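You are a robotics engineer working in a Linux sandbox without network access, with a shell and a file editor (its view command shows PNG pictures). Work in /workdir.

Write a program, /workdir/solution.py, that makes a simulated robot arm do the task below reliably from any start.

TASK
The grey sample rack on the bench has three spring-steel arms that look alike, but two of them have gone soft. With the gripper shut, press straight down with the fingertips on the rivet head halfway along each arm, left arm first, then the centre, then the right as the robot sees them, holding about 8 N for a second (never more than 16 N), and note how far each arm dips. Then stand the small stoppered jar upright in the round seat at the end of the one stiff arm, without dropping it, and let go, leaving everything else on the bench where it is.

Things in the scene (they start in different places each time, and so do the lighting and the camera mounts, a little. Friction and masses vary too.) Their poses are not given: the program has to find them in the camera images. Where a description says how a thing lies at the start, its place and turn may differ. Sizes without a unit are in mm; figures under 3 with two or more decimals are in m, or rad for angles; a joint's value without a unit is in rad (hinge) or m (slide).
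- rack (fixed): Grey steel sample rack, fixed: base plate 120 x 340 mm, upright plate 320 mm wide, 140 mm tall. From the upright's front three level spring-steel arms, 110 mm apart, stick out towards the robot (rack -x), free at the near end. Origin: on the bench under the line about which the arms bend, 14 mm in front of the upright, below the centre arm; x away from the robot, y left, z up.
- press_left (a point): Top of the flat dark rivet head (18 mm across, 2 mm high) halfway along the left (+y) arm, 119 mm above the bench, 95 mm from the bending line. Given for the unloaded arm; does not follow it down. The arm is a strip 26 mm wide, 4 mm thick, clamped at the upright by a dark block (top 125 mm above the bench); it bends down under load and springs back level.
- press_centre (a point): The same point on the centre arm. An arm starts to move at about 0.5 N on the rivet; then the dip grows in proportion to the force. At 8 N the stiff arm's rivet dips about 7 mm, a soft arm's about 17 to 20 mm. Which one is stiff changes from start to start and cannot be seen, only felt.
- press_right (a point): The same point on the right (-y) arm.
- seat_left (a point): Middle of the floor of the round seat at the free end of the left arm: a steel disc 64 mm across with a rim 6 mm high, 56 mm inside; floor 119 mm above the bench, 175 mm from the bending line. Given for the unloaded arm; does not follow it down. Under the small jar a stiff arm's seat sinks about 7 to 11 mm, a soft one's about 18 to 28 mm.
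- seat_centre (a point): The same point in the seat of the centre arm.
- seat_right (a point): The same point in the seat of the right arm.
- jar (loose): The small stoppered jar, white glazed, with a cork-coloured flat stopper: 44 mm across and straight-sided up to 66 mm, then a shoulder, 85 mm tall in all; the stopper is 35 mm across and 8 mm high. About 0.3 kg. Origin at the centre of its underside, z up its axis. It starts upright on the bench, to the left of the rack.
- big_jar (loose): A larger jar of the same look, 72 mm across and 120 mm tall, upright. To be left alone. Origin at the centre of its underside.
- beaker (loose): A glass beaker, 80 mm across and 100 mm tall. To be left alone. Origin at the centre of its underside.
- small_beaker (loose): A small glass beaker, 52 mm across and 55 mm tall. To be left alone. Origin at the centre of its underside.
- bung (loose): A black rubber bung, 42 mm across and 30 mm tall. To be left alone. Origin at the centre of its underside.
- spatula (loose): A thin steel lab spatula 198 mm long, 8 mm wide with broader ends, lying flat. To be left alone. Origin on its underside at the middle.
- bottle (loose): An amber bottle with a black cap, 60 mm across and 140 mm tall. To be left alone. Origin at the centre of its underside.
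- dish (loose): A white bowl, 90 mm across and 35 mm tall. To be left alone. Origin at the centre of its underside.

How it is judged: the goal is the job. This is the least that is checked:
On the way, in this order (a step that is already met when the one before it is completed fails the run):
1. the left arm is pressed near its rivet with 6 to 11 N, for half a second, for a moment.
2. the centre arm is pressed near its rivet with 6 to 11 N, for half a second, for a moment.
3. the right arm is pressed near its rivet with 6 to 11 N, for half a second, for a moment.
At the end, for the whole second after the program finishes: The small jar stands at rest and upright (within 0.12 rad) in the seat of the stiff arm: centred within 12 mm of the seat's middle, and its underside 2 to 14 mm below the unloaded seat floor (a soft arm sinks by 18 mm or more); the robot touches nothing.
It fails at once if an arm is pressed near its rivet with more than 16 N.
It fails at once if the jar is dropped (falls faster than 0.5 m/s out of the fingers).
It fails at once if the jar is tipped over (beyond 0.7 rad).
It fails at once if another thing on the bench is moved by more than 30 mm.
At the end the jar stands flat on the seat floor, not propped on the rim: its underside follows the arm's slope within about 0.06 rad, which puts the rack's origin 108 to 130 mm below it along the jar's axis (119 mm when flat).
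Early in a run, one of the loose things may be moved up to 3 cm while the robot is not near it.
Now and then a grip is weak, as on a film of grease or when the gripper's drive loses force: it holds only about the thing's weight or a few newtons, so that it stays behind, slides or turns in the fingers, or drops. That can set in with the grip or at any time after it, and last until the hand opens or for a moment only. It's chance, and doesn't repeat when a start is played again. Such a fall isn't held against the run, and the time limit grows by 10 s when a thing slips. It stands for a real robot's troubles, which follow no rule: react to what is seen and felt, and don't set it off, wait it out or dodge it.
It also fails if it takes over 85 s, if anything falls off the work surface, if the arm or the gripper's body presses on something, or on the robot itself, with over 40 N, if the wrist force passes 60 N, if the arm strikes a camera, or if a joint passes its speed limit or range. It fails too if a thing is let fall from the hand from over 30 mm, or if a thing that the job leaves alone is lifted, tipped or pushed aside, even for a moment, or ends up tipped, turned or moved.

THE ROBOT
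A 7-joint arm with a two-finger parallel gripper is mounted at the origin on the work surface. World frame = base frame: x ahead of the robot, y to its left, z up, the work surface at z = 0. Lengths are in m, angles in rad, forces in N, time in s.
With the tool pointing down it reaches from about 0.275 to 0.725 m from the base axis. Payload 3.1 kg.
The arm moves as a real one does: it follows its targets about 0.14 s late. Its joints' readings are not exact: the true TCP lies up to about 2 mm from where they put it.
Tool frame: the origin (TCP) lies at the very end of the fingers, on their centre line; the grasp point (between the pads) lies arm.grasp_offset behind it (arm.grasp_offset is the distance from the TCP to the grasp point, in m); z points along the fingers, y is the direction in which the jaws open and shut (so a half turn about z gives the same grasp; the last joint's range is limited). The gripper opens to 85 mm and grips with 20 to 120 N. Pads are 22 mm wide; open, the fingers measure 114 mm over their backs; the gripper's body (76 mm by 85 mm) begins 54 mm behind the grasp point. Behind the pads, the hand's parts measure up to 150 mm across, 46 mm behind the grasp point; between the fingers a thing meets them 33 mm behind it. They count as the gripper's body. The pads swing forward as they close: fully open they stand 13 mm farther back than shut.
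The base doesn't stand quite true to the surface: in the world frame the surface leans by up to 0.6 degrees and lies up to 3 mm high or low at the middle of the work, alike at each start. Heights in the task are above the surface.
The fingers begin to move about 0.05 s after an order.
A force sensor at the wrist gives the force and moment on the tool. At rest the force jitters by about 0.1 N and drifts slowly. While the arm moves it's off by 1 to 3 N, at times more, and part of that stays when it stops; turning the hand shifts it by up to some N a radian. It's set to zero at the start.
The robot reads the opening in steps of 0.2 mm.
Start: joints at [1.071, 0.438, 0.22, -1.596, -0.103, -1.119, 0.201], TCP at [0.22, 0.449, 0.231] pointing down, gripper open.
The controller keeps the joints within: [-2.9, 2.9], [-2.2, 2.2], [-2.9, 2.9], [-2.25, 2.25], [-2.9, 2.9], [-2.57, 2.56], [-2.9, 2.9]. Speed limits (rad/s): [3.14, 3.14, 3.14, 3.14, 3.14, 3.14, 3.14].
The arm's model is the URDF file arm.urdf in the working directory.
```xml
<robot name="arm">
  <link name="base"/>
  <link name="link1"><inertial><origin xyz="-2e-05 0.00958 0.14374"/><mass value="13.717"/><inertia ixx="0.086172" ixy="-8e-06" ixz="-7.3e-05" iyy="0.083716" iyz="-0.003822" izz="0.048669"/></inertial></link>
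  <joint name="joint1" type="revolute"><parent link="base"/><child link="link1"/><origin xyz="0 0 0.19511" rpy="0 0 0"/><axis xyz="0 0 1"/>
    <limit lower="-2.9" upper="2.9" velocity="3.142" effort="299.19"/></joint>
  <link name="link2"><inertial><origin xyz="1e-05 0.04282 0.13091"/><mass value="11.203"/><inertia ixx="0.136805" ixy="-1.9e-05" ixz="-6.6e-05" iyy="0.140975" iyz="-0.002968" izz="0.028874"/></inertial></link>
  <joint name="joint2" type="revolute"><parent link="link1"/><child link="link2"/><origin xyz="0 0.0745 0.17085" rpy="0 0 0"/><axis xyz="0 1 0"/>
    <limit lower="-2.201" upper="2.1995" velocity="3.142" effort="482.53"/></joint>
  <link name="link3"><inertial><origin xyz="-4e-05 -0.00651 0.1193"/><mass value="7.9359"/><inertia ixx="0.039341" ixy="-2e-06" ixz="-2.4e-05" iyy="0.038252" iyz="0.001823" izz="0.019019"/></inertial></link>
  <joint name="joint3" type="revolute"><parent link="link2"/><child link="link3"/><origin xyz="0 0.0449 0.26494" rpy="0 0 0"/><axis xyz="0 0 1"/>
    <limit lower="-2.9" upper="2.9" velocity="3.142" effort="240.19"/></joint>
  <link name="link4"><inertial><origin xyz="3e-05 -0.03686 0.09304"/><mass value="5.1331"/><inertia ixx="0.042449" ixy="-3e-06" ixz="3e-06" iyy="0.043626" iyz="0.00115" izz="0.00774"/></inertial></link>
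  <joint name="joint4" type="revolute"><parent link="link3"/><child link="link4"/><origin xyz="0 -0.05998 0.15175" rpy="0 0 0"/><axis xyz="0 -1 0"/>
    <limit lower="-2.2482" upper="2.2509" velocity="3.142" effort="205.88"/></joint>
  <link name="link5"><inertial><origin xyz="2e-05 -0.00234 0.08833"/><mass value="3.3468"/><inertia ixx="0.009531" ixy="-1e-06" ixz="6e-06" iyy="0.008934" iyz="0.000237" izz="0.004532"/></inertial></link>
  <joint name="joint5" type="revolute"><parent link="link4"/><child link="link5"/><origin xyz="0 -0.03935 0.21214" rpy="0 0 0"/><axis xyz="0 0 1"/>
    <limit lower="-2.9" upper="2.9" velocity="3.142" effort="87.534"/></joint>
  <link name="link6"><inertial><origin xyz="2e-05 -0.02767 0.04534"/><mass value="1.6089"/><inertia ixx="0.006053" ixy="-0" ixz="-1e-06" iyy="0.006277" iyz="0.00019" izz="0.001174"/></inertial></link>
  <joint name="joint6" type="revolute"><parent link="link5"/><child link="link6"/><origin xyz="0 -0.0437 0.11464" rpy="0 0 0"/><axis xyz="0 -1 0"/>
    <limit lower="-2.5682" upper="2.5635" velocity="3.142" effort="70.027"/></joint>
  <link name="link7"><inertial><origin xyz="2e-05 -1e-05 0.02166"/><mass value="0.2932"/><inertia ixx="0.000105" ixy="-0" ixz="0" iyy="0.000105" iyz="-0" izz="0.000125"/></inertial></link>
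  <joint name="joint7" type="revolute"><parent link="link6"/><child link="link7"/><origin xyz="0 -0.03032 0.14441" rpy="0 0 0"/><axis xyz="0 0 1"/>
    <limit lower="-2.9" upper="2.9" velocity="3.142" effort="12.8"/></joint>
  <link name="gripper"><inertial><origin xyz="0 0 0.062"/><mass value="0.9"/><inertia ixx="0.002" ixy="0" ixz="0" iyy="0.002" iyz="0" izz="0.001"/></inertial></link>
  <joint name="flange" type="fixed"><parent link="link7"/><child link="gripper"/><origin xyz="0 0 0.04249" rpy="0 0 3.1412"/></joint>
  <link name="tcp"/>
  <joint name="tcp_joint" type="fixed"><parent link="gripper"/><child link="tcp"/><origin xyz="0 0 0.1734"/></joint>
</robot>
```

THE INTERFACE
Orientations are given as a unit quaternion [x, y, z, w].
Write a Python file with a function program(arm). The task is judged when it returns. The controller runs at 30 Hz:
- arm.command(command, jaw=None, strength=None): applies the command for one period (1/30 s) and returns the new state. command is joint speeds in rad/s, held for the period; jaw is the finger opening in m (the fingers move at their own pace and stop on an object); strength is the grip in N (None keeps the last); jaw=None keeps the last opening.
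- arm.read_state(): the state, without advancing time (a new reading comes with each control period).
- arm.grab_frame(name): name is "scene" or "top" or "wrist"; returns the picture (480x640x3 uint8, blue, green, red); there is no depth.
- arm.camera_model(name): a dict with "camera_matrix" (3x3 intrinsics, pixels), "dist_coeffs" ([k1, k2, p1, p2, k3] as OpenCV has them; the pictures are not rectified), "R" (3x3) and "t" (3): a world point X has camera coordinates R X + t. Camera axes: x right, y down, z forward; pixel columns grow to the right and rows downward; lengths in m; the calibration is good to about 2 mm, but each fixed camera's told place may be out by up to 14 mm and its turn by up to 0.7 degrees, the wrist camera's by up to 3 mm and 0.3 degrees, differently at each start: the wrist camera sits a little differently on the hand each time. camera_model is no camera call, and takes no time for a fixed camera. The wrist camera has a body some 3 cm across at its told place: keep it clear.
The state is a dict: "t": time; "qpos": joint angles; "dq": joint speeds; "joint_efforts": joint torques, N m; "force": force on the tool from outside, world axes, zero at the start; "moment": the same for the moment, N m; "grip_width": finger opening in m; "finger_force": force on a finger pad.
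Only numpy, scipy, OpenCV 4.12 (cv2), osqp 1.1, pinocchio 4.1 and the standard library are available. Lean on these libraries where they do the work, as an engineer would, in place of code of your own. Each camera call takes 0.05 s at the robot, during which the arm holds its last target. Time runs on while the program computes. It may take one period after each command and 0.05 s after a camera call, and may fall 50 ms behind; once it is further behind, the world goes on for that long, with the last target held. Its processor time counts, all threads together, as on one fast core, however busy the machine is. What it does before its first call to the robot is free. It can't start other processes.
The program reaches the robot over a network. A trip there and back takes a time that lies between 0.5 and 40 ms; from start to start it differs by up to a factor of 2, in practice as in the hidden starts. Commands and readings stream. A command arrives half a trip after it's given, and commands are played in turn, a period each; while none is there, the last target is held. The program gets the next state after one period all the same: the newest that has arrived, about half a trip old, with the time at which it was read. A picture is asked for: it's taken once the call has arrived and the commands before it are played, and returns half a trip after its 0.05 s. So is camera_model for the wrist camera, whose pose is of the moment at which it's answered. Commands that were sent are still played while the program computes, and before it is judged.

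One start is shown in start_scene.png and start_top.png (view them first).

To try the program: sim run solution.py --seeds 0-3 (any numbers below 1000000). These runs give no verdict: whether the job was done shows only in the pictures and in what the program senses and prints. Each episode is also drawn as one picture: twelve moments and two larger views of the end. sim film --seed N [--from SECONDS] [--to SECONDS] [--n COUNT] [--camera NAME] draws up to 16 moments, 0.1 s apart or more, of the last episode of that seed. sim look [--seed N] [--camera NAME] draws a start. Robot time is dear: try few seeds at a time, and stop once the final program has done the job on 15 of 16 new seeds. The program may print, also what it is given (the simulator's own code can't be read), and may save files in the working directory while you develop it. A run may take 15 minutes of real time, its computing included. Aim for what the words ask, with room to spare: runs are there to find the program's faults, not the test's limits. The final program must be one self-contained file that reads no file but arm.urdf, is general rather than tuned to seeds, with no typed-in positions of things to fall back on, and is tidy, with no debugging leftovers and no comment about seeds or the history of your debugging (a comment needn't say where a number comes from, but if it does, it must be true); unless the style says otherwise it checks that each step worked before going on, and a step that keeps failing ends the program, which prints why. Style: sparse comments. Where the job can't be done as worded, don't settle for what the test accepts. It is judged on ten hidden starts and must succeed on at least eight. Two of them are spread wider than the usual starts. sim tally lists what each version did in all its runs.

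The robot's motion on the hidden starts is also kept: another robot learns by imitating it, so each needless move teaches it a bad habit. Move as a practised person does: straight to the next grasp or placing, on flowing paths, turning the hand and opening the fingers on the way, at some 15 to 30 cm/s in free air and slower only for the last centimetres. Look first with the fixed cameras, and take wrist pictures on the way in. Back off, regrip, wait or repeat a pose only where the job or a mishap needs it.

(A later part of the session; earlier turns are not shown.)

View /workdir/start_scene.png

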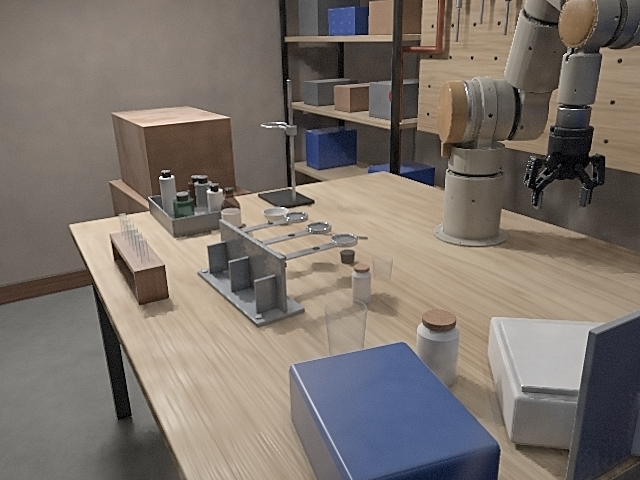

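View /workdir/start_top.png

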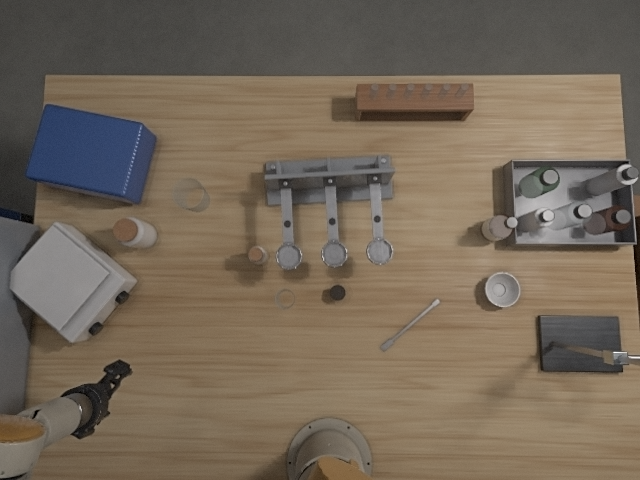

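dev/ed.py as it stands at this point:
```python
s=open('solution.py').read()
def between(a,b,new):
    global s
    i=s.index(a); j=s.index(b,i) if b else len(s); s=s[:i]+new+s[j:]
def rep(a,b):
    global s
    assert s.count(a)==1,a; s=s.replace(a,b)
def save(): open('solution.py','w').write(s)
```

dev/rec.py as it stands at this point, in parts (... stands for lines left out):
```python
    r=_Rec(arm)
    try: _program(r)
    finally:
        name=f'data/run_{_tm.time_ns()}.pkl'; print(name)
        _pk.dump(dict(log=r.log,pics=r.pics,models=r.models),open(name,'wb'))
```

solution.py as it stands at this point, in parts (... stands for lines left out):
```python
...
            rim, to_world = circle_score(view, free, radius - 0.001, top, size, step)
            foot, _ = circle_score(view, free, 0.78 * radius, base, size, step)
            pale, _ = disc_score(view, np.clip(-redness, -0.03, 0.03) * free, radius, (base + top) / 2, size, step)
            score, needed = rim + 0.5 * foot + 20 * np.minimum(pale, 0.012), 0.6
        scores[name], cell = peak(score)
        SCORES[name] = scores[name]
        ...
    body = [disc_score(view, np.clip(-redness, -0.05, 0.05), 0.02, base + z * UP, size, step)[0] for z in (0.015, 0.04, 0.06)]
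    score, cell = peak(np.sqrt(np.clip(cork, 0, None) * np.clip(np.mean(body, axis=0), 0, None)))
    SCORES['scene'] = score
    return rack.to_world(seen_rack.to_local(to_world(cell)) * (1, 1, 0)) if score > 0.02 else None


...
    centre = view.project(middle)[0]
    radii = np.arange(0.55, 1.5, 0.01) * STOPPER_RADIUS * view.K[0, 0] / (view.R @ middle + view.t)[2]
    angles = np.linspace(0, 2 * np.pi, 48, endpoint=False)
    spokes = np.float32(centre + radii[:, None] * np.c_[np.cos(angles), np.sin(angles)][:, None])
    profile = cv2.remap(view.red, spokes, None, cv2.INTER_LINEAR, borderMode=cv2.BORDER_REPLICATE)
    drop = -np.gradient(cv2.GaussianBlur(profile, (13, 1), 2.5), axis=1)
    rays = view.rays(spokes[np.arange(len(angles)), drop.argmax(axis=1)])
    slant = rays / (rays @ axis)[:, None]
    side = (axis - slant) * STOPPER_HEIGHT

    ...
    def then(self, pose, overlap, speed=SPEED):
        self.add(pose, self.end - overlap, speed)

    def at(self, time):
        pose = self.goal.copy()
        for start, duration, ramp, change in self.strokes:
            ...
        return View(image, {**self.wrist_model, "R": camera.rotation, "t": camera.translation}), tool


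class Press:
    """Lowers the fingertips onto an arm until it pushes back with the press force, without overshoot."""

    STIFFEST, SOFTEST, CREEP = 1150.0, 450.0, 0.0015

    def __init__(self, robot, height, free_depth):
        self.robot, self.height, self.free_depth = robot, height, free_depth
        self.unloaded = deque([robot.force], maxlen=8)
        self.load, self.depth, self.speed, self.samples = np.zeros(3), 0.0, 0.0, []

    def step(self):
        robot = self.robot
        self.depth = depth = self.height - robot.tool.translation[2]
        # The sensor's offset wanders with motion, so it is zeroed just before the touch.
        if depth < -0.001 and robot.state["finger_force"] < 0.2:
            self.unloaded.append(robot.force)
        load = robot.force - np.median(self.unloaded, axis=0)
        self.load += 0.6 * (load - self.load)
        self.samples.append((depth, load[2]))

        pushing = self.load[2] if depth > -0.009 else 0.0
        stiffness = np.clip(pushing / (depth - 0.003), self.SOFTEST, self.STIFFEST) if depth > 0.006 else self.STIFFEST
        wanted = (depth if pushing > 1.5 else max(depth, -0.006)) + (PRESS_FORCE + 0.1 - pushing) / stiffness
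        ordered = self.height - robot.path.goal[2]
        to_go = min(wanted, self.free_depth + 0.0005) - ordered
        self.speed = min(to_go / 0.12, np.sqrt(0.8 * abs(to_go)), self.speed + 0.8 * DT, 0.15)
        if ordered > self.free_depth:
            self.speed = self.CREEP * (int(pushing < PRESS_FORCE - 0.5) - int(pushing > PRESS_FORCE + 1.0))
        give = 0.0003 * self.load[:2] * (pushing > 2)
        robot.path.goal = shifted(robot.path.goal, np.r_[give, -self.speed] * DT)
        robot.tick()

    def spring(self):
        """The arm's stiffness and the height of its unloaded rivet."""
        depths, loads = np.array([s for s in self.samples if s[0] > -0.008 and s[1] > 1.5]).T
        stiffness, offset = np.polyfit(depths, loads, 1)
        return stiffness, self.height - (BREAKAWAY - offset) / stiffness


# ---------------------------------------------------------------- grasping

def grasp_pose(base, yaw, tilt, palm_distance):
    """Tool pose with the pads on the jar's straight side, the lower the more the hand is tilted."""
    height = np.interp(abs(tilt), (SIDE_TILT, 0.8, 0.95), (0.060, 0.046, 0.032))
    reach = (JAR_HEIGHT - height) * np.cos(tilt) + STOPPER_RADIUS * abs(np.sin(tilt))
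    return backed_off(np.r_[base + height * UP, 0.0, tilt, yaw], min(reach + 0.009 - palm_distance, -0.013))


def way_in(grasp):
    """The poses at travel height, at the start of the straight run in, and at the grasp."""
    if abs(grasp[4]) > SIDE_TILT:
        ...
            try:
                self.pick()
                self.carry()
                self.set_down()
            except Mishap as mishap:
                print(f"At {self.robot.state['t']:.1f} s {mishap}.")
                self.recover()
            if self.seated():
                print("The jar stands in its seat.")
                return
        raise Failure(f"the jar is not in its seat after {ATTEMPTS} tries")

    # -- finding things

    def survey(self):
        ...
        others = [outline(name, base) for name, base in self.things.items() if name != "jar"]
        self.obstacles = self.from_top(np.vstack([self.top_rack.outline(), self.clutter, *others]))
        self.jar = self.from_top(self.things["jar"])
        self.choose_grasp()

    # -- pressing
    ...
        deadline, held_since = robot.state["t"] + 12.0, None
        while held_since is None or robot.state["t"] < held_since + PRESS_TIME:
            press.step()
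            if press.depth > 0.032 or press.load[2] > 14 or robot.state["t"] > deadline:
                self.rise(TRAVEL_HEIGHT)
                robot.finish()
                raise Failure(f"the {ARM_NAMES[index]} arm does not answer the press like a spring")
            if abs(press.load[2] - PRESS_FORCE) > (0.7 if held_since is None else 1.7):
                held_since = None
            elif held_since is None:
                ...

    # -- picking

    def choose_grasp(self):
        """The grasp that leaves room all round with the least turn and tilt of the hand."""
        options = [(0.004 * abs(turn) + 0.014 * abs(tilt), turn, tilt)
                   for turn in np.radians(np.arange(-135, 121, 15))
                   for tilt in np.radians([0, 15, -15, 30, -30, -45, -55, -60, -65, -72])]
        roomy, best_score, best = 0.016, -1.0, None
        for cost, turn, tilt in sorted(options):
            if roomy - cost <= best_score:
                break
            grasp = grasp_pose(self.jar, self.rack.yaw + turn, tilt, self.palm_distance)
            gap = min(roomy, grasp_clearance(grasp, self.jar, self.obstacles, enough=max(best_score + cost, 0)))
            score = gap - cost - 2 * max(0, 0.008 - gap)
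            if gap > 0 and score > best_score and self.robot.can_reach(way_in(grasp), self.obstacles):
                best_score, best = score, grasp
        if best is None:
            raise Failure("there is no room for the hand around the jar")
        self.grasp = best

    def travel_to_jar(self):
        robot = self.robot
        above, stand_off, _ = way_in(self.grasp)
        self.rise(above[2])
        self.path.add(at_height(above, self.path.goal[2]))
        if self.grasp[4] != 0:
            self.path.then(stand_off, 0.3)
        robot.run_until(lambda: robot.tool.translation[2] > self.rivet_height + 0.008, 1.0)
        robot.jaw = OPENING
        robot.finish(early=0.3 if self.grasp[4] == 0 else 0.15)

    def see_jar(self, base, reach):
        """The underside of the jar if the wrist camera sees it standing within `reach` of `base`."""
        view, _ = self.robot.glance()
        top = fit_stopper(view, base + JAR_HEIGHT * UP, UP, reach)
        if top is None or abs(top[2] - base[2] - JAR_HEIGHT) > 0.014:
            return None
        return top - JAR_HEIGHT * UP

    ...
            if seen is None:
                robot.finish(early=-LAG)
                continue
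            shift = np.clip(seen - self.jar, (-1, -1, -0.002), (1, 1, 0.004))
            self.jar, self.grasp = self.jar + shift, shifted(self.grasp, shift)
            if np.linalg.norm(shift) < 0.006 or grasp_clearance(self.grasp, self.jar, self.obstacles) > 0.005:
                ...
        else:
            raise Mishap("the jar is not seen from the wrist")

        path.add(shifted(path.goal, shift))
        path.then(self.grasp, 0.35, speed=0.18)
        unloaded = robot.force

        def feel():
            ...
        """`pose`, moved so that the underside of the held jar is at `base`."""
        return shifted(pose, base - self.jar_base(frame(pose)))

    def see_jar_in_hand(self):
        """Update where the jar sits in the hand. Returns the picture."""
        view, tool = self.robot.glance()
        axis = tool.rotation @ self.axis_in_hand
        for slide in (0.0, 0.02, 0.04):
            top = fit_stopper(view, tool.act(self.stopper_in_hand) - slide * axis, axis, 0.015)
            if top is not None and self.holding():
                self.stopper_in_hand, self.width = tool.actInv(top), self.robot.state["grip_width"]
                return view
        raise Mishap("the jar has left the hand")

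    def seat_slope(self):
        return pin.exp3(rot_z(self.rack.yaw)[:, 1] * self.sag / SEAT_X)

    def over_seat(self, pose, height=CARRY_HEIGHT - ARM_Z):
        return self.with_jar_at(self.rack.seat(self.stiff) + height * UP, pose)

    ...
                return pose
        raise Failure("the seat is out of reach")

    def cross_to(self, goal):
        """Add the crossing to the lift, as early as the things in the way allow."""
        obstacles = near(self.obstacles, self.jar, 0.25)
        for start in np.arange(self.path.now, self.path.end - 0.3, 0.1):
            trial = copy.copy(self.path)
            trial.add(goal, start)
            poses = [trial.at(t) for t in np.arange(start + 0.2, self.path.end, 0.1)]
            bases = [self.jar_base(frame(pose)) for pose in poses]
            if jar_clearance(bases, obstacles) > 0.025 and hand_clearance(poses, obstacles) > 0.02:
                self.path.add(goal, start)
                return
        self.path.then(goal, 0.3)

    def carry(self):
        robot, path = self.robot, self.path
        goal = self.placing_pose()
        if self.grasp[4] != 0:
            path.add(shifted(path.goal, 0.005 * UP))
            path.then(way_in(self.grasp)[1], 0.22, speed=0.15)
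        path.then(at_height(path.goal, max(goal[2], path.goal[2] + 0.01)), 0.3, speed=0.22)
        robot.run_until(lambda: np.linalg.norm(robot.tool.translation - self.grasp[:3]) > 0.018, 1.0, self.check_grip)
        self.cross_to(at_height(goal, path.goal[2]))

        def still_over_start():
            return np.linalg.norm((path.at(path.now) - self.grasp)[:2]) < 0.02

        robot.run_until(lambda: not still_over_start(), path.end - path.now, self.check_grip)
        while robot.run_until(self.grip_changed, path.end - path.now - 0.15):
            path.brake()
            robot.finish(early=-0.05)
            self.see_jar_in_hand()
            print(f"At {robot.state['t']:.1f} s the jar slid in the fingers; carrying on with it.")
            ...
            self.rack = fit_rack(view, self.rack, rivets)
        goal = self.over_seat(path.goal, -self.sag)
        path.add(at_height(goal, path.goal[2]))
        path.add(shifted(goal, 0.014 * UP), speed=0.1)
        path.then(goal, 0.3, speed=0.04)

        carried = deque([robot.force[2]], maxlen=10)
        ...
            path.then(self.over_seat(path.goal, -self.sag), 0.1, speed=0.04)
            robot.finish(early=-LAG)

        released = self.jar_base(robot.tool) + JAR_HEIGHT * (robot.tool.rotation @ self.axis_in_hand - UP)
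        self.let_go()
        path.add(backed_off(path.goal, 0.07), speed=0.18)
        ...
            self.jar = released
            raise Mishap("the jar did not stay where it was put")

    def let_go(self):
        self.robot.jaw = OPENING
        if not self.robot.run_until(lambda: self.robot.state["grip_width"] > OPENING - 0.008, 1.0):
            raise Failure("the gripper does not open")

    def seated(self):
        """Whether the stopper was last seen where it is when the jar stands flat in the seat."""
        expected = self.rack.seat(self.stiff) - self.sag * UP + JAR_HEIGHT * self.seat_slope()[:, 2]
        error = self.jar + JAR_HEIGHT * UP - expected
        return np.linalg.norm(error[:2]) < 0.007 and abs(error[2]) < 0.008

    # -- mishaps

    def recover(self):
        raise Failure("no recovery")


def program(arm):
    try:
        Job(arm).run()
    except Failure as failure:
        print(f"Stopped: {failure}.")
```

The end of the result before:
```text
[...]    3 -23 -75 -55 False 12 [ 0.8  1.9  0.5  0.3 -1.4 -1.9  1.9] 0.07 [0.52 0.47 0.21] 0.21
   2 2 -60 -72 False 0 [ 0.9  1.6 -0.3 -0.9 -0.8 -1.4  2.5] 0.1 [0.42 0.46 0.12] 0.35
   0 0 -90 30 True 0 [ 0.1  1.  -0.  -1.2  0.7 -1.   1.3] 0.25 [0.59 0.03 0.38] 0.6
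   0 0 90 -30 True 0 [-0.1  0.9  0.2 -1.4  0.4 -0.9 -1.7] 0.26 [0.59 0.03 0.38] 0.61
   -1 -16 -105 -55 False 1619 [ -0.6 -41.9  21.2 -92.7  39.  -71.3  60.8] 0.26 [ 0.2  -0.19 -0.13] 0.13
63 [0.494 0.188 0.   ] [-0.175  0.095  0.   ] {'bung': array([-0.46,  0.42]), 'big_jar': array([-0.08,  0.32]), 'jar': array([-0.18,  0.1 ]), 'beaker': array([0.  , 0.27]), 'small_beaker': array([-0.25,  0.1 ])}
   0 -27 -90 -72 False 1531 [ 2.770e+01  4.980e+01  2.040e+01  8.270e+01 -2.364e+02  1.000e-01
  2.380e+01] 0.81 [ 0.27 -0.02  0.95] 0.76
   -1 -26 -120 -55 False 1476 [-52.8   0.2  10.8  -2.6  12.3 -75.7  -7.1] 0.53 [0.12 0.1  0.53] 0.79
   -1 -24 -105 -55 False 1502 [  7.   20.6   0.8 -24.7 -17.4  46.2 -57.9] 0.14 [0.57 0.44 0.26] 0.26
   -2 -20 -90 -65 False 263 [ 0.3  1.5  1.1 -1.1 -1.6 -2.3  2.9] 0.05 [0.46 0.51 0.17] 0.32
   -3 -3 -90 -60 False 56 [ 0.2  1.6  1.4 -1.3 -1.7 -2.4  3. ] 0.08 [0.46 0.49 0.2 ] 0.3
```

```bash
cd /workdir; cat > dev/e4.py <<'E'
from ed import *
rep("enough=max(best_score + cost, 0)","enough=max(best_score + cost, -0.003)")
rep("if gap > 0 and score","if gap > -0.003 and score")
rep("np.minimum(pale, 0.012), 0.6","np.minimum(pale, 0.012), 0.65 if name == 'small_beaker' else 0.55")
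rep("if score > 0.02 else None","if score > 0.022 else None")
rep("[0, 15, -15, 30, -30,","[0, 15, -15, 23, 30, -30,")
save()
E
PYTHONPATH=dev python dev/e4.py; python dev/t_top.py '[58,63]'
cat > dev/rec.py <<'E'

import pickle as _pk, time as _tm
_program = program
class _Rec:
    def __init__(s, arm): s.a=arm; s.log=[]; s.pics=[]; s.grasp_offset=arm.grasp_offset; s.models={}
    def command(s,c,jaw=None,strength=None):
        st=s.a.command(c,jaw=jaw,strength=strength); s.log.append((st,np.array(c),jaw)); return st
    def read_state(s): return s.a.read_state()
    def camera_model(s,n): s.models[n]=s.a.camera_model(n); return s.models[n]
    def grab_frame(s,n):
        b=s.a.read_state(); im=s.a.grab_frame(n); s.pics.append((n,im,b,s.a.read_state(),len(s.log))); return im
def _trace(name):
    f=getattr(Job,name)
    def g(self,*a,**k):
        t=self.robot.state['t']; out=f(self,*a,**k)
        if name=='see_jar': print('  [%.1f] see_jar'%t, out is not None and ((out-a[0])*1e3).round(1), 'in rack', out is not None and (self.rack.to_local(out)*1e3).round(1))
        if name=='see_jar_in_hand': print('  [%.1f] in hand'%t,(self.stopper_in_hand*1e3).round(1),'Fz %.1f'%self.robot.force[2])
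        if name=='choose_grasp': print('  [%.1f] grasp yaw %.0f tilt %.0f gap %.0f'%(t,np.degrees(self.grasp[5]-self.rack.yaw),np.degrees(self.grasp[4]),1e3*grasp_clearance(self.grasp,self.jar,self.obstacles)))
        if name=='seated': print('  [%.1f] seat error'%t,((self.jar+JAR_HEIGHT*UP-(self.rack.seat(self.stiff)-self.sag*UP+JAR_HEIGHT*self.seat_slope()[:,2]))*1e3).round(1),'sag %.1f'%(self.sag*1e3))
        return out
    setattr(Job,name,g)
for _n in ('see_jar','see_jar_in_hand','choose_grasp','seated'): _trace(_n)
def program(arm):
    r=_Rec(arm)
    try: _program(r)
    finally:
        t=np.array([l[0]['t'] for l in r.log]); f=np.array([2*l[0]['finger_force']*(l[0]['grip_width']<0.003) for l in r.log])
        if len(t):
            e=np.flatnonzero(np.diff(np.r_[0,f>6,0])).reshape(-1,2)
            print('  presses (pads):',['%.1fs med %.1f max %.1f'%(t[b-1]-t[a],np.median(f[a:b]),f[a:b].max()) for a,b in e])
        name=f'data/run_{_tm.time_ns()}.pkl'; print('  '+name)
        _pk.dump(dict(log=r.log,pics=r.pics,models=r.models),open(name,'wb'))
E
cat > dev/go.sh <<'E'
cd /workdir; cat solution.py dev/rec.py > dev/traced.py; sim run dev/traced.py --seeds $1
E
bash dev/go.sh 1-2; python dev/show.py
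```

View /workdir/plot.png

View /workdir/m.png

```text
58 bung 0.25 big_j 0.84 jar 0.26 beake 0.99 small 0.87 scene 0.04 [-0.079  0.096] yaw -90 tilt 30 gap -0 113 219ms -88 -88 -88[ 0.1  1.  -0.  -1.2  0.7 -1.   1.3]
63 bung 0.37 big_j 0.62 jar 0.26 beake 1.05 small 0.63 scene 0.06 [-0.175  0.095] yaw -45 tilt -65 gap 19 103 261ms -49 -49 -65[ 1.5  1.9 -1.  -1.4  0.3 -0.6  2. ]
seed 1: ran (22.03 s, 0.2 s of it while the program computed)
  peaks (forces smoothed over 0.04 s; joint_speed as a share of its limit): {'wrist_N': 11.4, 'joint_speed': 0.25}
  printed:
    The left arm dips 6.8 mm at 8 N.
    The centre arm dips 16.3 mm at 8 N.
      [11.3] grasp yaw 0 tilt 0 gap 33
    The right arm dips 15.0 mm at 8 N.
    The left arm is the stiff one.
      [14.4] see_jar [ 0.9  4.1 -5.3] in rack [ 2.000e-01  4.809e+02 -3.300e+00]
      [18.1] in hand [  0.3  -3.6 -37.6] Fz -3.0
      [19.6] in hand [  0.2  -3.6 -37.5] Fz -0.3
      [20.7] see_jar [-0.6 -0.  -3.6] in rack [-179.4  110.   107.1]
      [20.7] seat error [-0.3  0.  -3.4] sag 8.4
      [20.7] seat error [-0.3  0.  -3.4] sag 8.4
    The jar stands in its seat.
      presses (pads): ['1.4s med 6.3 max 6.4', '1.6s med 7.4 max 7.6', '1.7s med 7.6 max 7.7']
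      data/run_1799223068274862588.pkl
seed 2: ran (22.34 s, 0.14 s of it while the program computed)
  peaks (forces smoothed over 0.04 s; joint_speed as a share of its limit): {'wrist_N': 11.3, 'joint_speed': 0.2}
  printed:
    The left arm dips 17.5 mm at 8 N.
    The centre arm dips 7.0 mm at 8 N.
      [12.2] grasp yaw 0 tilt 0 gap 56
    The right arm dips 15.1 mm at 8 N.
    The centre arm is the stiff one.
      [14.9] see_jar [-1.9  4.4 -7.1] in rack [-132.3  362.3   -4.7]
      [18.4] in hand [  1.9  -1.1 -40.9] Fz -2.6
      [19.9] in hand [  1.8  -1.1 -40.8] Fz -0.3
      [21.0] see_jar [-0.3 -0.  -3. ] in rack [-179.1   -0.2  107.6]
      [21.0] seat error [ 0.1 -0.2 -2.6] sag 8.6
      [21.0] seat error [ 0.1 -0.2 -2.6] sag 8.6
    The jar stands in its seat.
      presses (pads): ['1.9s med 6.6 max 6.6', '1.7s med 7.3 max 7.4', '1.5s med 6.8 max 7.1']
      data/run_1799223069718843930.pkl
seed 1 drawn, picture: /workdir/pics/film_11_1.png
seed 2 drawn, picture: /workdir/pics/film_11_2.png
2 run
```

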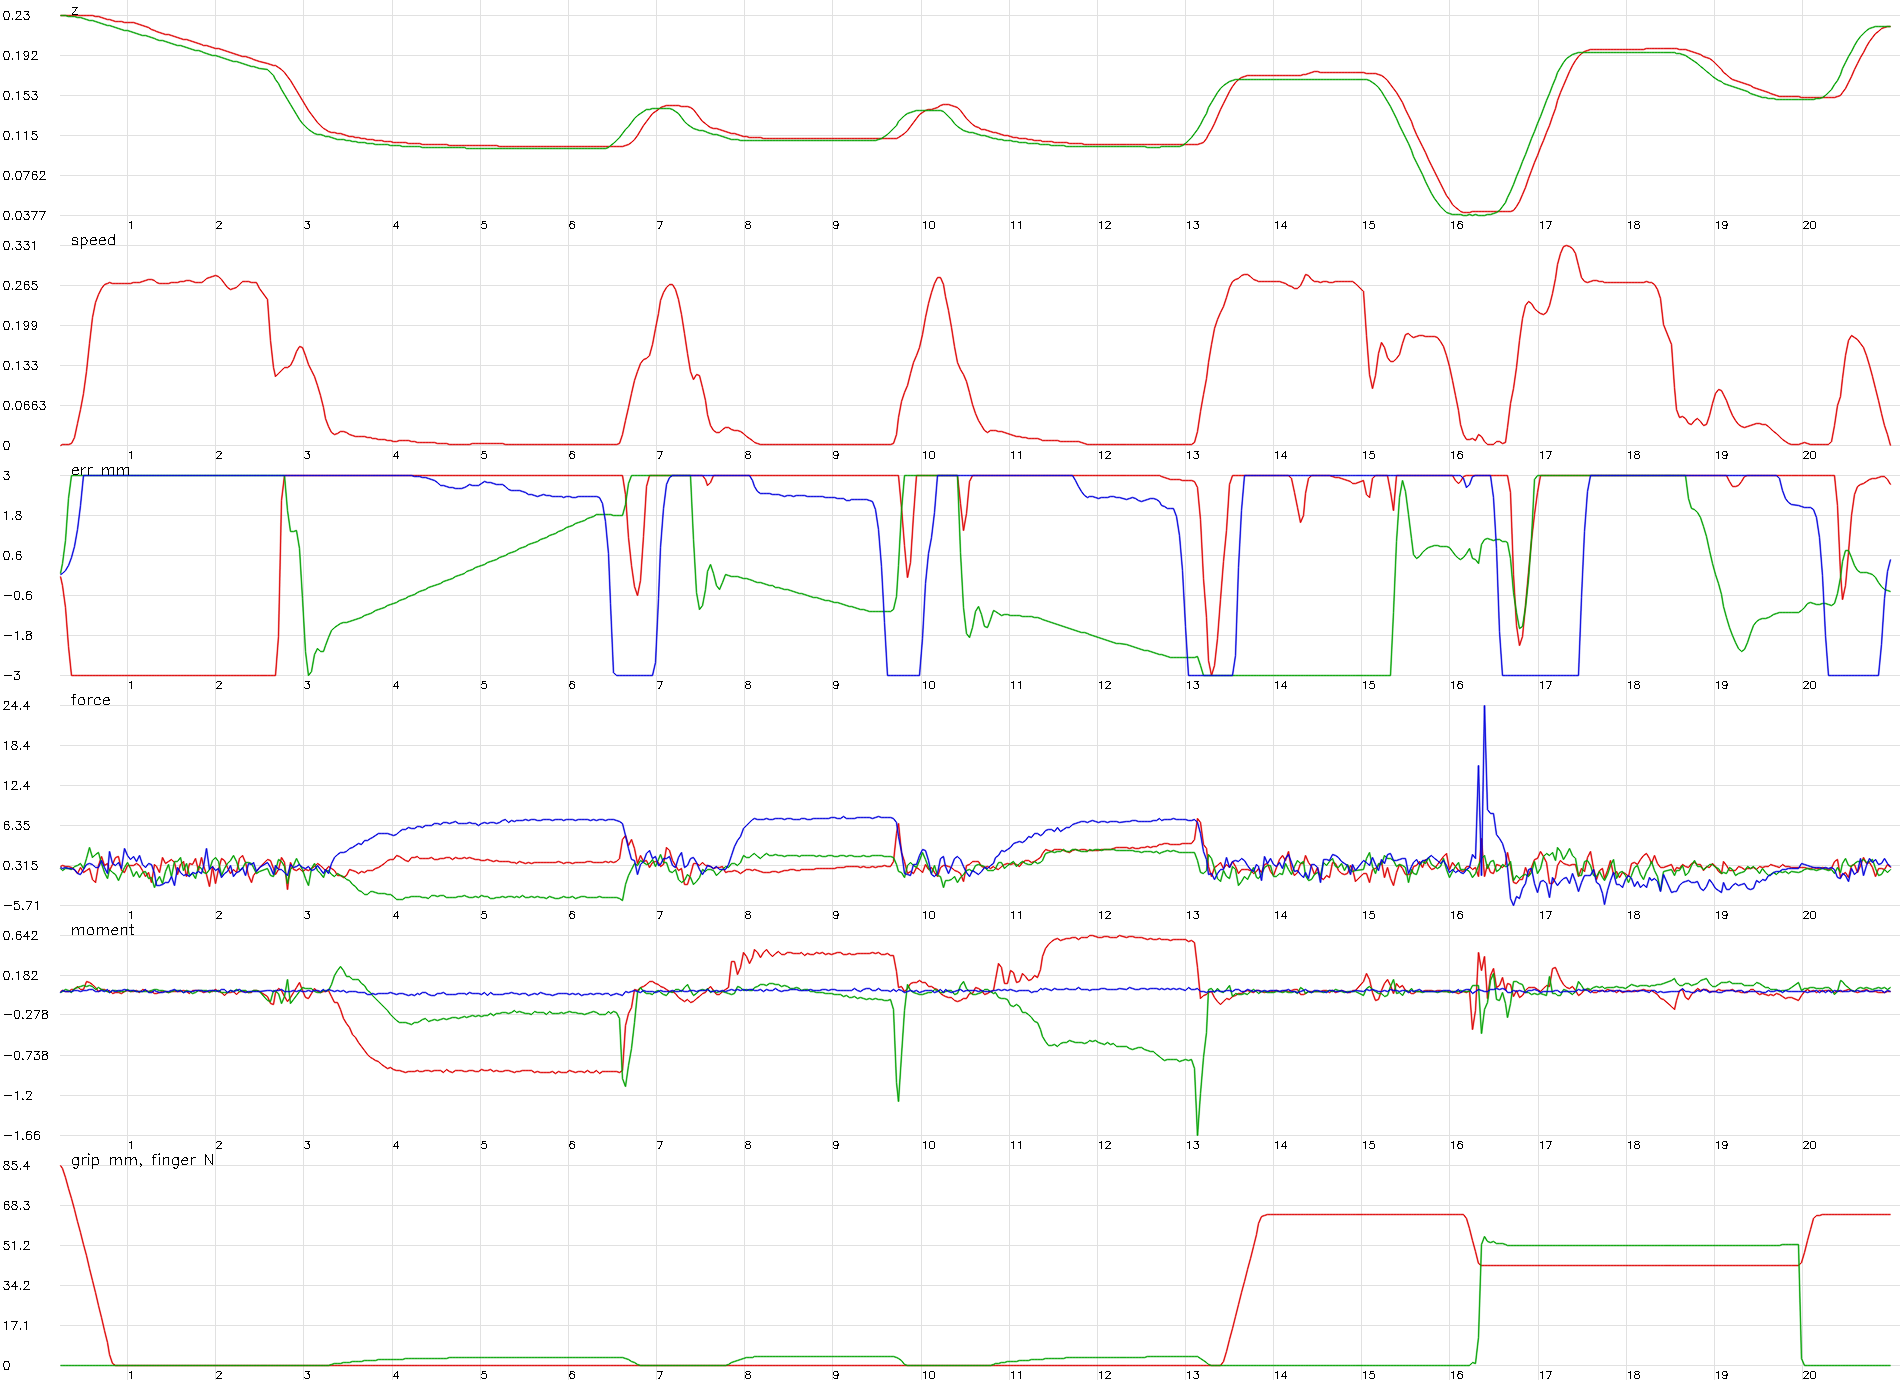

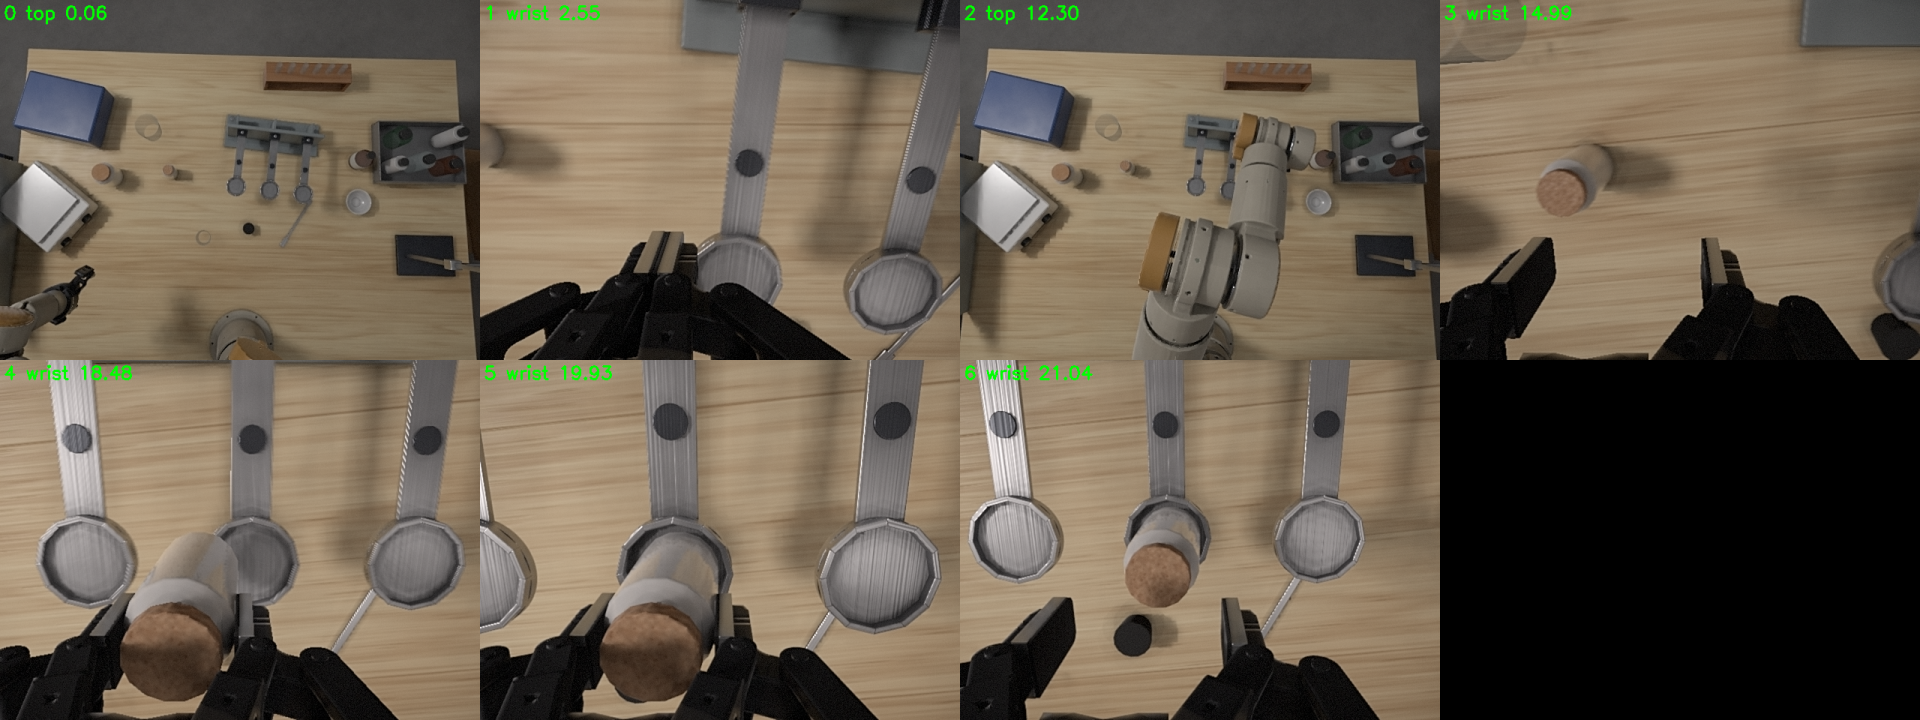

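```bash
cd /workdir; cat > dev/e5.py <<'E'
from ed import *
between('class Press:','# ---------------------------------------------------------------- grasping','''class Press:
    """Lowers the shut fingertips onto an arm until it pushes back with the press force, without overshoot."""

    STIFFEST, SOFTEST, CREEP = 1200.0, 380.0, 0.0015

    def __init__(self, robot, height, free_depth):
        self.robot, self.height, self.free_depth = robot, height, free_depth
        self.unloaded = [robot.force[2]]
        self.load, self.speed, self.samples = 0.0, 0.0, []

    @property
    def depth(self):
        return self.height - self.robot.tool.translation[2]

    def feel(self):
        """The pads' sensor is free of drift; the wrist's guards against a load that misses the pads."""
        pads = 2 * self.robot.state["finger_force"]
        if pads < 0.2 and self.depth < 0:
            self.unloaded.append(self.robot.force[2])
        wrist = self.robot.force[2] - np.mean(self.unloaded[-20:])
        self.load = max(pads, wrist - 2.0) if self.depth > -0.012 else 0.0
        if self.load > 1.0:
            self.samples.append((self.depth, self.load))
        else:
            self.samples.clear()

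    def step(self):
        depth, stiffness = self.depth, self.STIFFEST
        if not self.samples:
            depth = max(depth, -0.005)
        elif depth > self.samples[0][0] + 0.002:
            stiffness = np.clip(1.1 * self.spring()[0], self.SOFTEST, self.STIFFEST)
        wanted = min(depth + (PRESS_FORCE - self.load) / stiffness, self.free_depth + 0.0005)
        ordered = self.height - self.robot.path.goal[2]
        to_go = wanted - ordered
        self.speed = min(to_go / 0.12, np.sqrt(0.8 * abs(to_go)), self.speed + 0.8 * DT, 0.15)
        if ordered > self.free_depth:
            self.speed = self.CREEP * (int(self.load < PRESS_FORCE - 0.4) - int(self.load > PRESS_FORCE + 1.0))
        self.robot.path.goal = shifted(self.robot.path.goal, -self.speed * DT * UP)
        self.robot.tick()
        self.feel()

    def spring(self):
        """The arm's stiffness and the height of its unloaded rivet."""
        stiffness, offset = np.polyfit(*np.transpose(self.samples), 1)
        return stiffness, self.height - (BREAKAWAY - offset) / stiffness


''')
rep("press.load[2] > 14","press.load > 14")
rep("abs(press.load[2] - PRESS_FORCE) > (0.7 if held_since is None else 1.7)","abs(press.load - PRESS_FORCE) > (0.5 if held_since is None else 1.6)")
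rep('''    rays = view.rays(spokes[np.arange(len(angles)), drop.argmax(axis=1)])
''','''    # Colour blur draws the edge of the cork inward by most of a pixel.
    rays = view.rays(centre + (radii[drop.argmax(axis=1), None] + 0.8) * directions)
''')
rep('''    spokes = np.float32(centre + radii[:, None] * np.c_[np.cos(angles), np.sin(angles)][:, None])''','''    directions = np.c_[np.cos(angles), np.sin(angles)]
    spokes = np.float32(centre + radii[:, None] * directions[:, None])''')
rep('''    def at(self, time):''','''    def blend(self, pose, is_clear, overlap, speed=SPEED, earliest=0.0):
        """Add a stroke as early as `is_clear` allows for the poses on the way, and `overlap` before the end at the latest."""
        for start in np.arange(max(self.now, earliest), self.end - overlap, 0.1):
            trial = copy.copy(self)
            trial.add(pose, start, speed)
            if is_clear([trial.at(time) for time in np.arange(start + 0.2, self.end, 0.1)]):
                return self.add(pose, start, speed)
        return self.then(pose, overlap, speed)

    def at(self, time):''')
between('    def travel_to_jar(self):','    def see_jar(self','''    def travel_to_jar(self):
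        robot, path = self.robot, self.path
        above, stand_off, _ = way_in(self.grasp)
        self.rise(above[2])
        path.add(at_height(above, path.goal[2]))
        if self.grasp[4] == 0:
            obstacles = near(self.obstacles, self.jar, 0.3)
            path.blend(stand_off, lambda poses: hand_clearance(poses, obstacles) > 0.025, 0.3, 0.07, path.end - 0.9)
        else:
            path.then(stand_off, 0.3)
        robot.run_until(lambda: robot.tool.translation[2] > self.rivet_height + 0.008, 1.0)
        robot.jaw = OPENING
        robot.run_until(lambda: np.linalg.norm((path.at(path.now) - stand_off)[:2]) < 0.025, path.end - path.now)
        if self.grasp[4] != 0:
            robot.finish(early=0.15)

''')
rep('''        path.add(shifted(path.goal, shift))
        path.then(self.grasp, 0.35, speed=0.18)
''','''        path.add(at_height(self.grasp, path.goal[2]) if self.grasp[4] == 0 else shifted(path.goal, shift))
        roomy = np.linalg.norm((path.goal - self.grasp)[:3]) > 0.07
        path.then(self.grasp, 0.35 if roomy else 0.15, speed=0.18)
''')
rep("(-1, -1, -0.002), (1, 1, 0.004)","(-1, -1, -0.003), (1, 1, 0.003)")
between('    def see_jar_in_hand(self):','    def seat_slope','''    def see_jar_in_hand(self):
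        """Update where the jar sits in the hand. Returns the picture."""
        view, tool = self.robot.glance()
        if not self.holding():
            raise Mishap("the jar has left the hand")
        axis = tool.rotation @ self.axis_in_hand
        guesses = (tool.act(self.stopper_in_hand) - slide * axis for slide in (0.0, 0.02, 0.04))
        for top in (fit_stopper(view, guess, axis, 0.015) for guess in guesses):
            if top is not None:
                self.stopper_in_hand = tool.actInv(top)
                break
        self.width = self.robot.state["grip_width"]
        return view

''')
between('    def cross_to(self','    def carry(self)','')
rep("0.3, speed=0.22)","0.3, speed=0.19)")
rep('''        self.cross_to(at_height(goal, path.goal[2]))

        def still_over_start():
            return np.linalg.norm((path.at(path.now) - self.grasp)[:2]) < 0.02

        robot.run_until(lambda: not still_over_start(), path.end - path.now, self.check_grip)
        while robot.run_until(self.grip_changed, path.end - path.now - 0.15):''','''        obstacles = near(self.obstacles, self.jar, 0.25)

        def is_clear(poses):
            bases = [self.jar_base(frame(pose)) for pose in poses]
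            return jar_clearance(bases, obstacles) > 0.025 and hand_clearance(poses, obstacles) > 0.02

        def under_way():
            return np.linalg.norm((path.at(path.now) - self.grasp)[:2]) > 0.02

        path.blend(at_height(goal, path.goal[2]), is_clear, 0.3, speed=0.25)
        robot.run_until(under_way, path.end - path.now - 0.3, self.check_grip)
        while robot.run_until(self.grip_changed, path.end - path.now - 0.25):''')
rep('''        path.add(shifted(goal, 0.014 * UP), speed=0.1)
''','''        high_enough = path.goal[2] - goal[2] > self.sag + 0.028
        path.then(shifted(goal, 0.014 * UP), 0.35 if high_enough else 0.0, speed=0.1)
''')
between('        released = self.jar_base(robot.tool)','    def let_go','''        self.jar = self.jar_base(robot.tool) + JAR_HEIGHT * (robot.tool.rotation @ self.axis_in_hand - UP)
        self.let_go()
        path.add(backed_off(path.goal, 0.07), speed=0.18)
        robot.finish(early=-0.1)
        seen = self.see_jar(self.jar, 0.03)
        if seen is None or not self.seated(seen):
            raise Mishap("the jar did not stay where it was put")

''')
rep("    def seated(self):\n        \"\"\"Whether the stopper was last seen where it is when the jar stands flat in the seat.","    def seated(self, seen):\n        \"\"\"Whether the jar's stopper, over the place `seen`, is where it is when the jar stands flat in the seat.")
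rep("error = self.jar + JAR_HEIGHT * UP - expected","error = seen + JAR_HEIGHT * UP - expected")
rep('''                self.set_down()
            except Mishap as mishap:
                print(f"At {self.robot.state['t']:.1f} s {mishap}.")
                self.recover()
            if self.seated():
                print("The jar stands in its seat.")
                return
        raise Failure(f"the jar is not in its seat after {ATTEMPTS} tries")
''','''                self.set_down()
                break
            except Mishap as mishap:
                print(f"At {self.robot.state['t']:.1f} s {mishap}.")
                if self.recover():
                    break
        else:
            raise Failure(f"the jar is not in its seat after {ATTEMPTS} tries")
        print("The jar stands in its seat.")
''')
between('    def recover(self):','def program','''    def recover(self):
        """Get ready to pick the jar up again. Returns True if it has landed in its seat instead."""
        robot, path = self.robot, self.path
        path.brake()
        robot.finish(early=-0.1)
        gripped = robot.jaw == 0
        if self.holding():
            self.put_back()
        self.let_go()
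        above, stand_off, _ = way_in(self.grasp)
        at_start = np.linalg.norm((path.goal - self.grasp)[:2]) < 0.03 + np.linalg.norm((stand_off - self.grasp)[:2])
        if at_start and gripped and self.grasp[4] == 0:
            seen = self.see_jar_at_rest(self.jar, 0.03)
            if seen is not None and np.linalg.norm((seen - self.jar)[:2]) < 0.008:
                return False
        if at_start and path.goal[2] < stand_off[2]:
            path.add(stand_off, speed=0.15)
        elif not at_start and robot.tool.translation[2] < self.rivet_height + JAR_HEIGHT:
            path.add(backed_off(path.goal, 0.06), speed=0.15)
        robot.finish(early=-0.1)

        self.jar = self.search_for_jar()
        if self.seated(self.jar):
            return True
        self.choose_grasp()
        self.travel_to_jar()
        return False

    def put_back(self):
        """Lower a slipping jar to where it stood."""
        try:
            self.see_jar_in_hand()
        except Mishap:
            return
        goal = self.with_jar_at(self.jar + 0.002 * UP, self.path.goal)
        if goal[2] < self.path.goal[2] - 0.003:
            self.path.add(goal, speed=0.12)
            unloaded = self.robot.force[2]
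            if self.robot.run_until(lambda: self.robot.force[2] > unloaded + 12, self.path.end - self.path.now + LAG):
                self.path.brake()
                self.robot.finish()

    def see_jar_at_rest(self, base, reach):
        last = None
        for _ in range(ATTEMPTS):
            seen = self.see_jar(base, reach)
            if seen is not None and last is not None and np.linalg.norm((seen - last)[:2]) < 0.002:
                return seen
            last = seen
            self.robot.finish(early=-0.15)
        return None

    def search_for_jar(self):
        """Look for the jar from where the hand is, or else with the fixed cameras."""
        hand, bench = self.robot.tool.translation, self.from_top(self.top_rack.origin)[2]
        places = [(self.rack.seat(index) - self.sag * UP, 0.02) for index in range(3)]
        places += [(self.jar, 0.045), (np.r_[hand[:2], bench], 0.09)]
        for place, reach in places:
            if np.linalg.norm((place - hand)[:2]) < (0.05 if reach < 0.03 else 0.16):
                seen = self.see_jar_at_rest(place, reach)
                if seen is not None:
                    return seen
        raise Failure("the jar is lost")


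''')
save()
E
PYTHONPATH=dev python dev/e5.py; sed -i "s/((self.jar+JAR_HEIGHT\*UP-(self/((a[0]+JAR_HEIGHT*UP-(self/" dev/rec.py; bash dev/go.sh 3-6; python dev/show.py
```

View /workdir/plot.png

```text
seed 3: ran (23.79 s, 0.15 s of it while the program computed)
  peaks (forces smoothed over 0.04 s; joint_speed as a share of its limit): {'wrist_N': 9.51, 'joint_speed': 0.2}
  printed:
    The left arm dips 17.8 mm at 8 N.
    The centre arm dips 15.4 mm at 8 N.
    Stopped: the right arm does not answer the press like a spring.
      presses (pads): ['2.0s med 7.5 max 7.7', '1.8s med 7.6 max 7.8', '11.4s med 6.9 max 6.9']
      data/run_1799223183633333278.pkl
seed 4: ran (16.57 s, 0.16 s of it while the program computed)
  peaks (forces smoothed over 0.04 s; joint_speed as a share of its limit): {'wrist_N': 8.29, 'joint_speed': 0.19}
  printed:
    Stopped: the left arm does not answer the press like a spring.
      presses (pads): ['11.6s med 6.7 max 6.7']
      data/run_1799223179015500745.pkl
seed 5: ran (20.0 s, 0.16 s of it while the program computed)
  peaks (forces smoothed over 0.04 s; joint_speed as a share of its limit): {'wrist_N': 8.46, 'joint_speed': 0.17}
  printed:
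    The left arm dips 16.2 mm at 8 N.
    Stopped: the centre arm does not answer the press like a spring.
      presses (pads): ['2.2s med 7.5 max 7.6', '11.4s med 7.0 max 7.0']
      data/run_1799223182146526395.pkl
seed 6: ran (15.95 s, 0.11 s of it while the program computed)
  peaks (forces smoothed over 0.04 s; joint_speed as a share of its limit): {'wrist_N': 7.61, 'joint_speed': 0.16}
  printed:
    Stopped: the left arm does not answer the press like a spring.
      presses (pads): ['11.2s med 6.8 max 6.8']
      data/run_1799223179025777653.pkl
seed 3 drawn, picture: /workdir/pics/film_15_3.png
seed 4 drawn, picture: /workdir/pics/film_15_4.png
seed 5 drawn, picture: /workdir/pics/film_15_5.png
seed 6 drawn, picture: /workdir/pics/film_15_6.png
4 run
```

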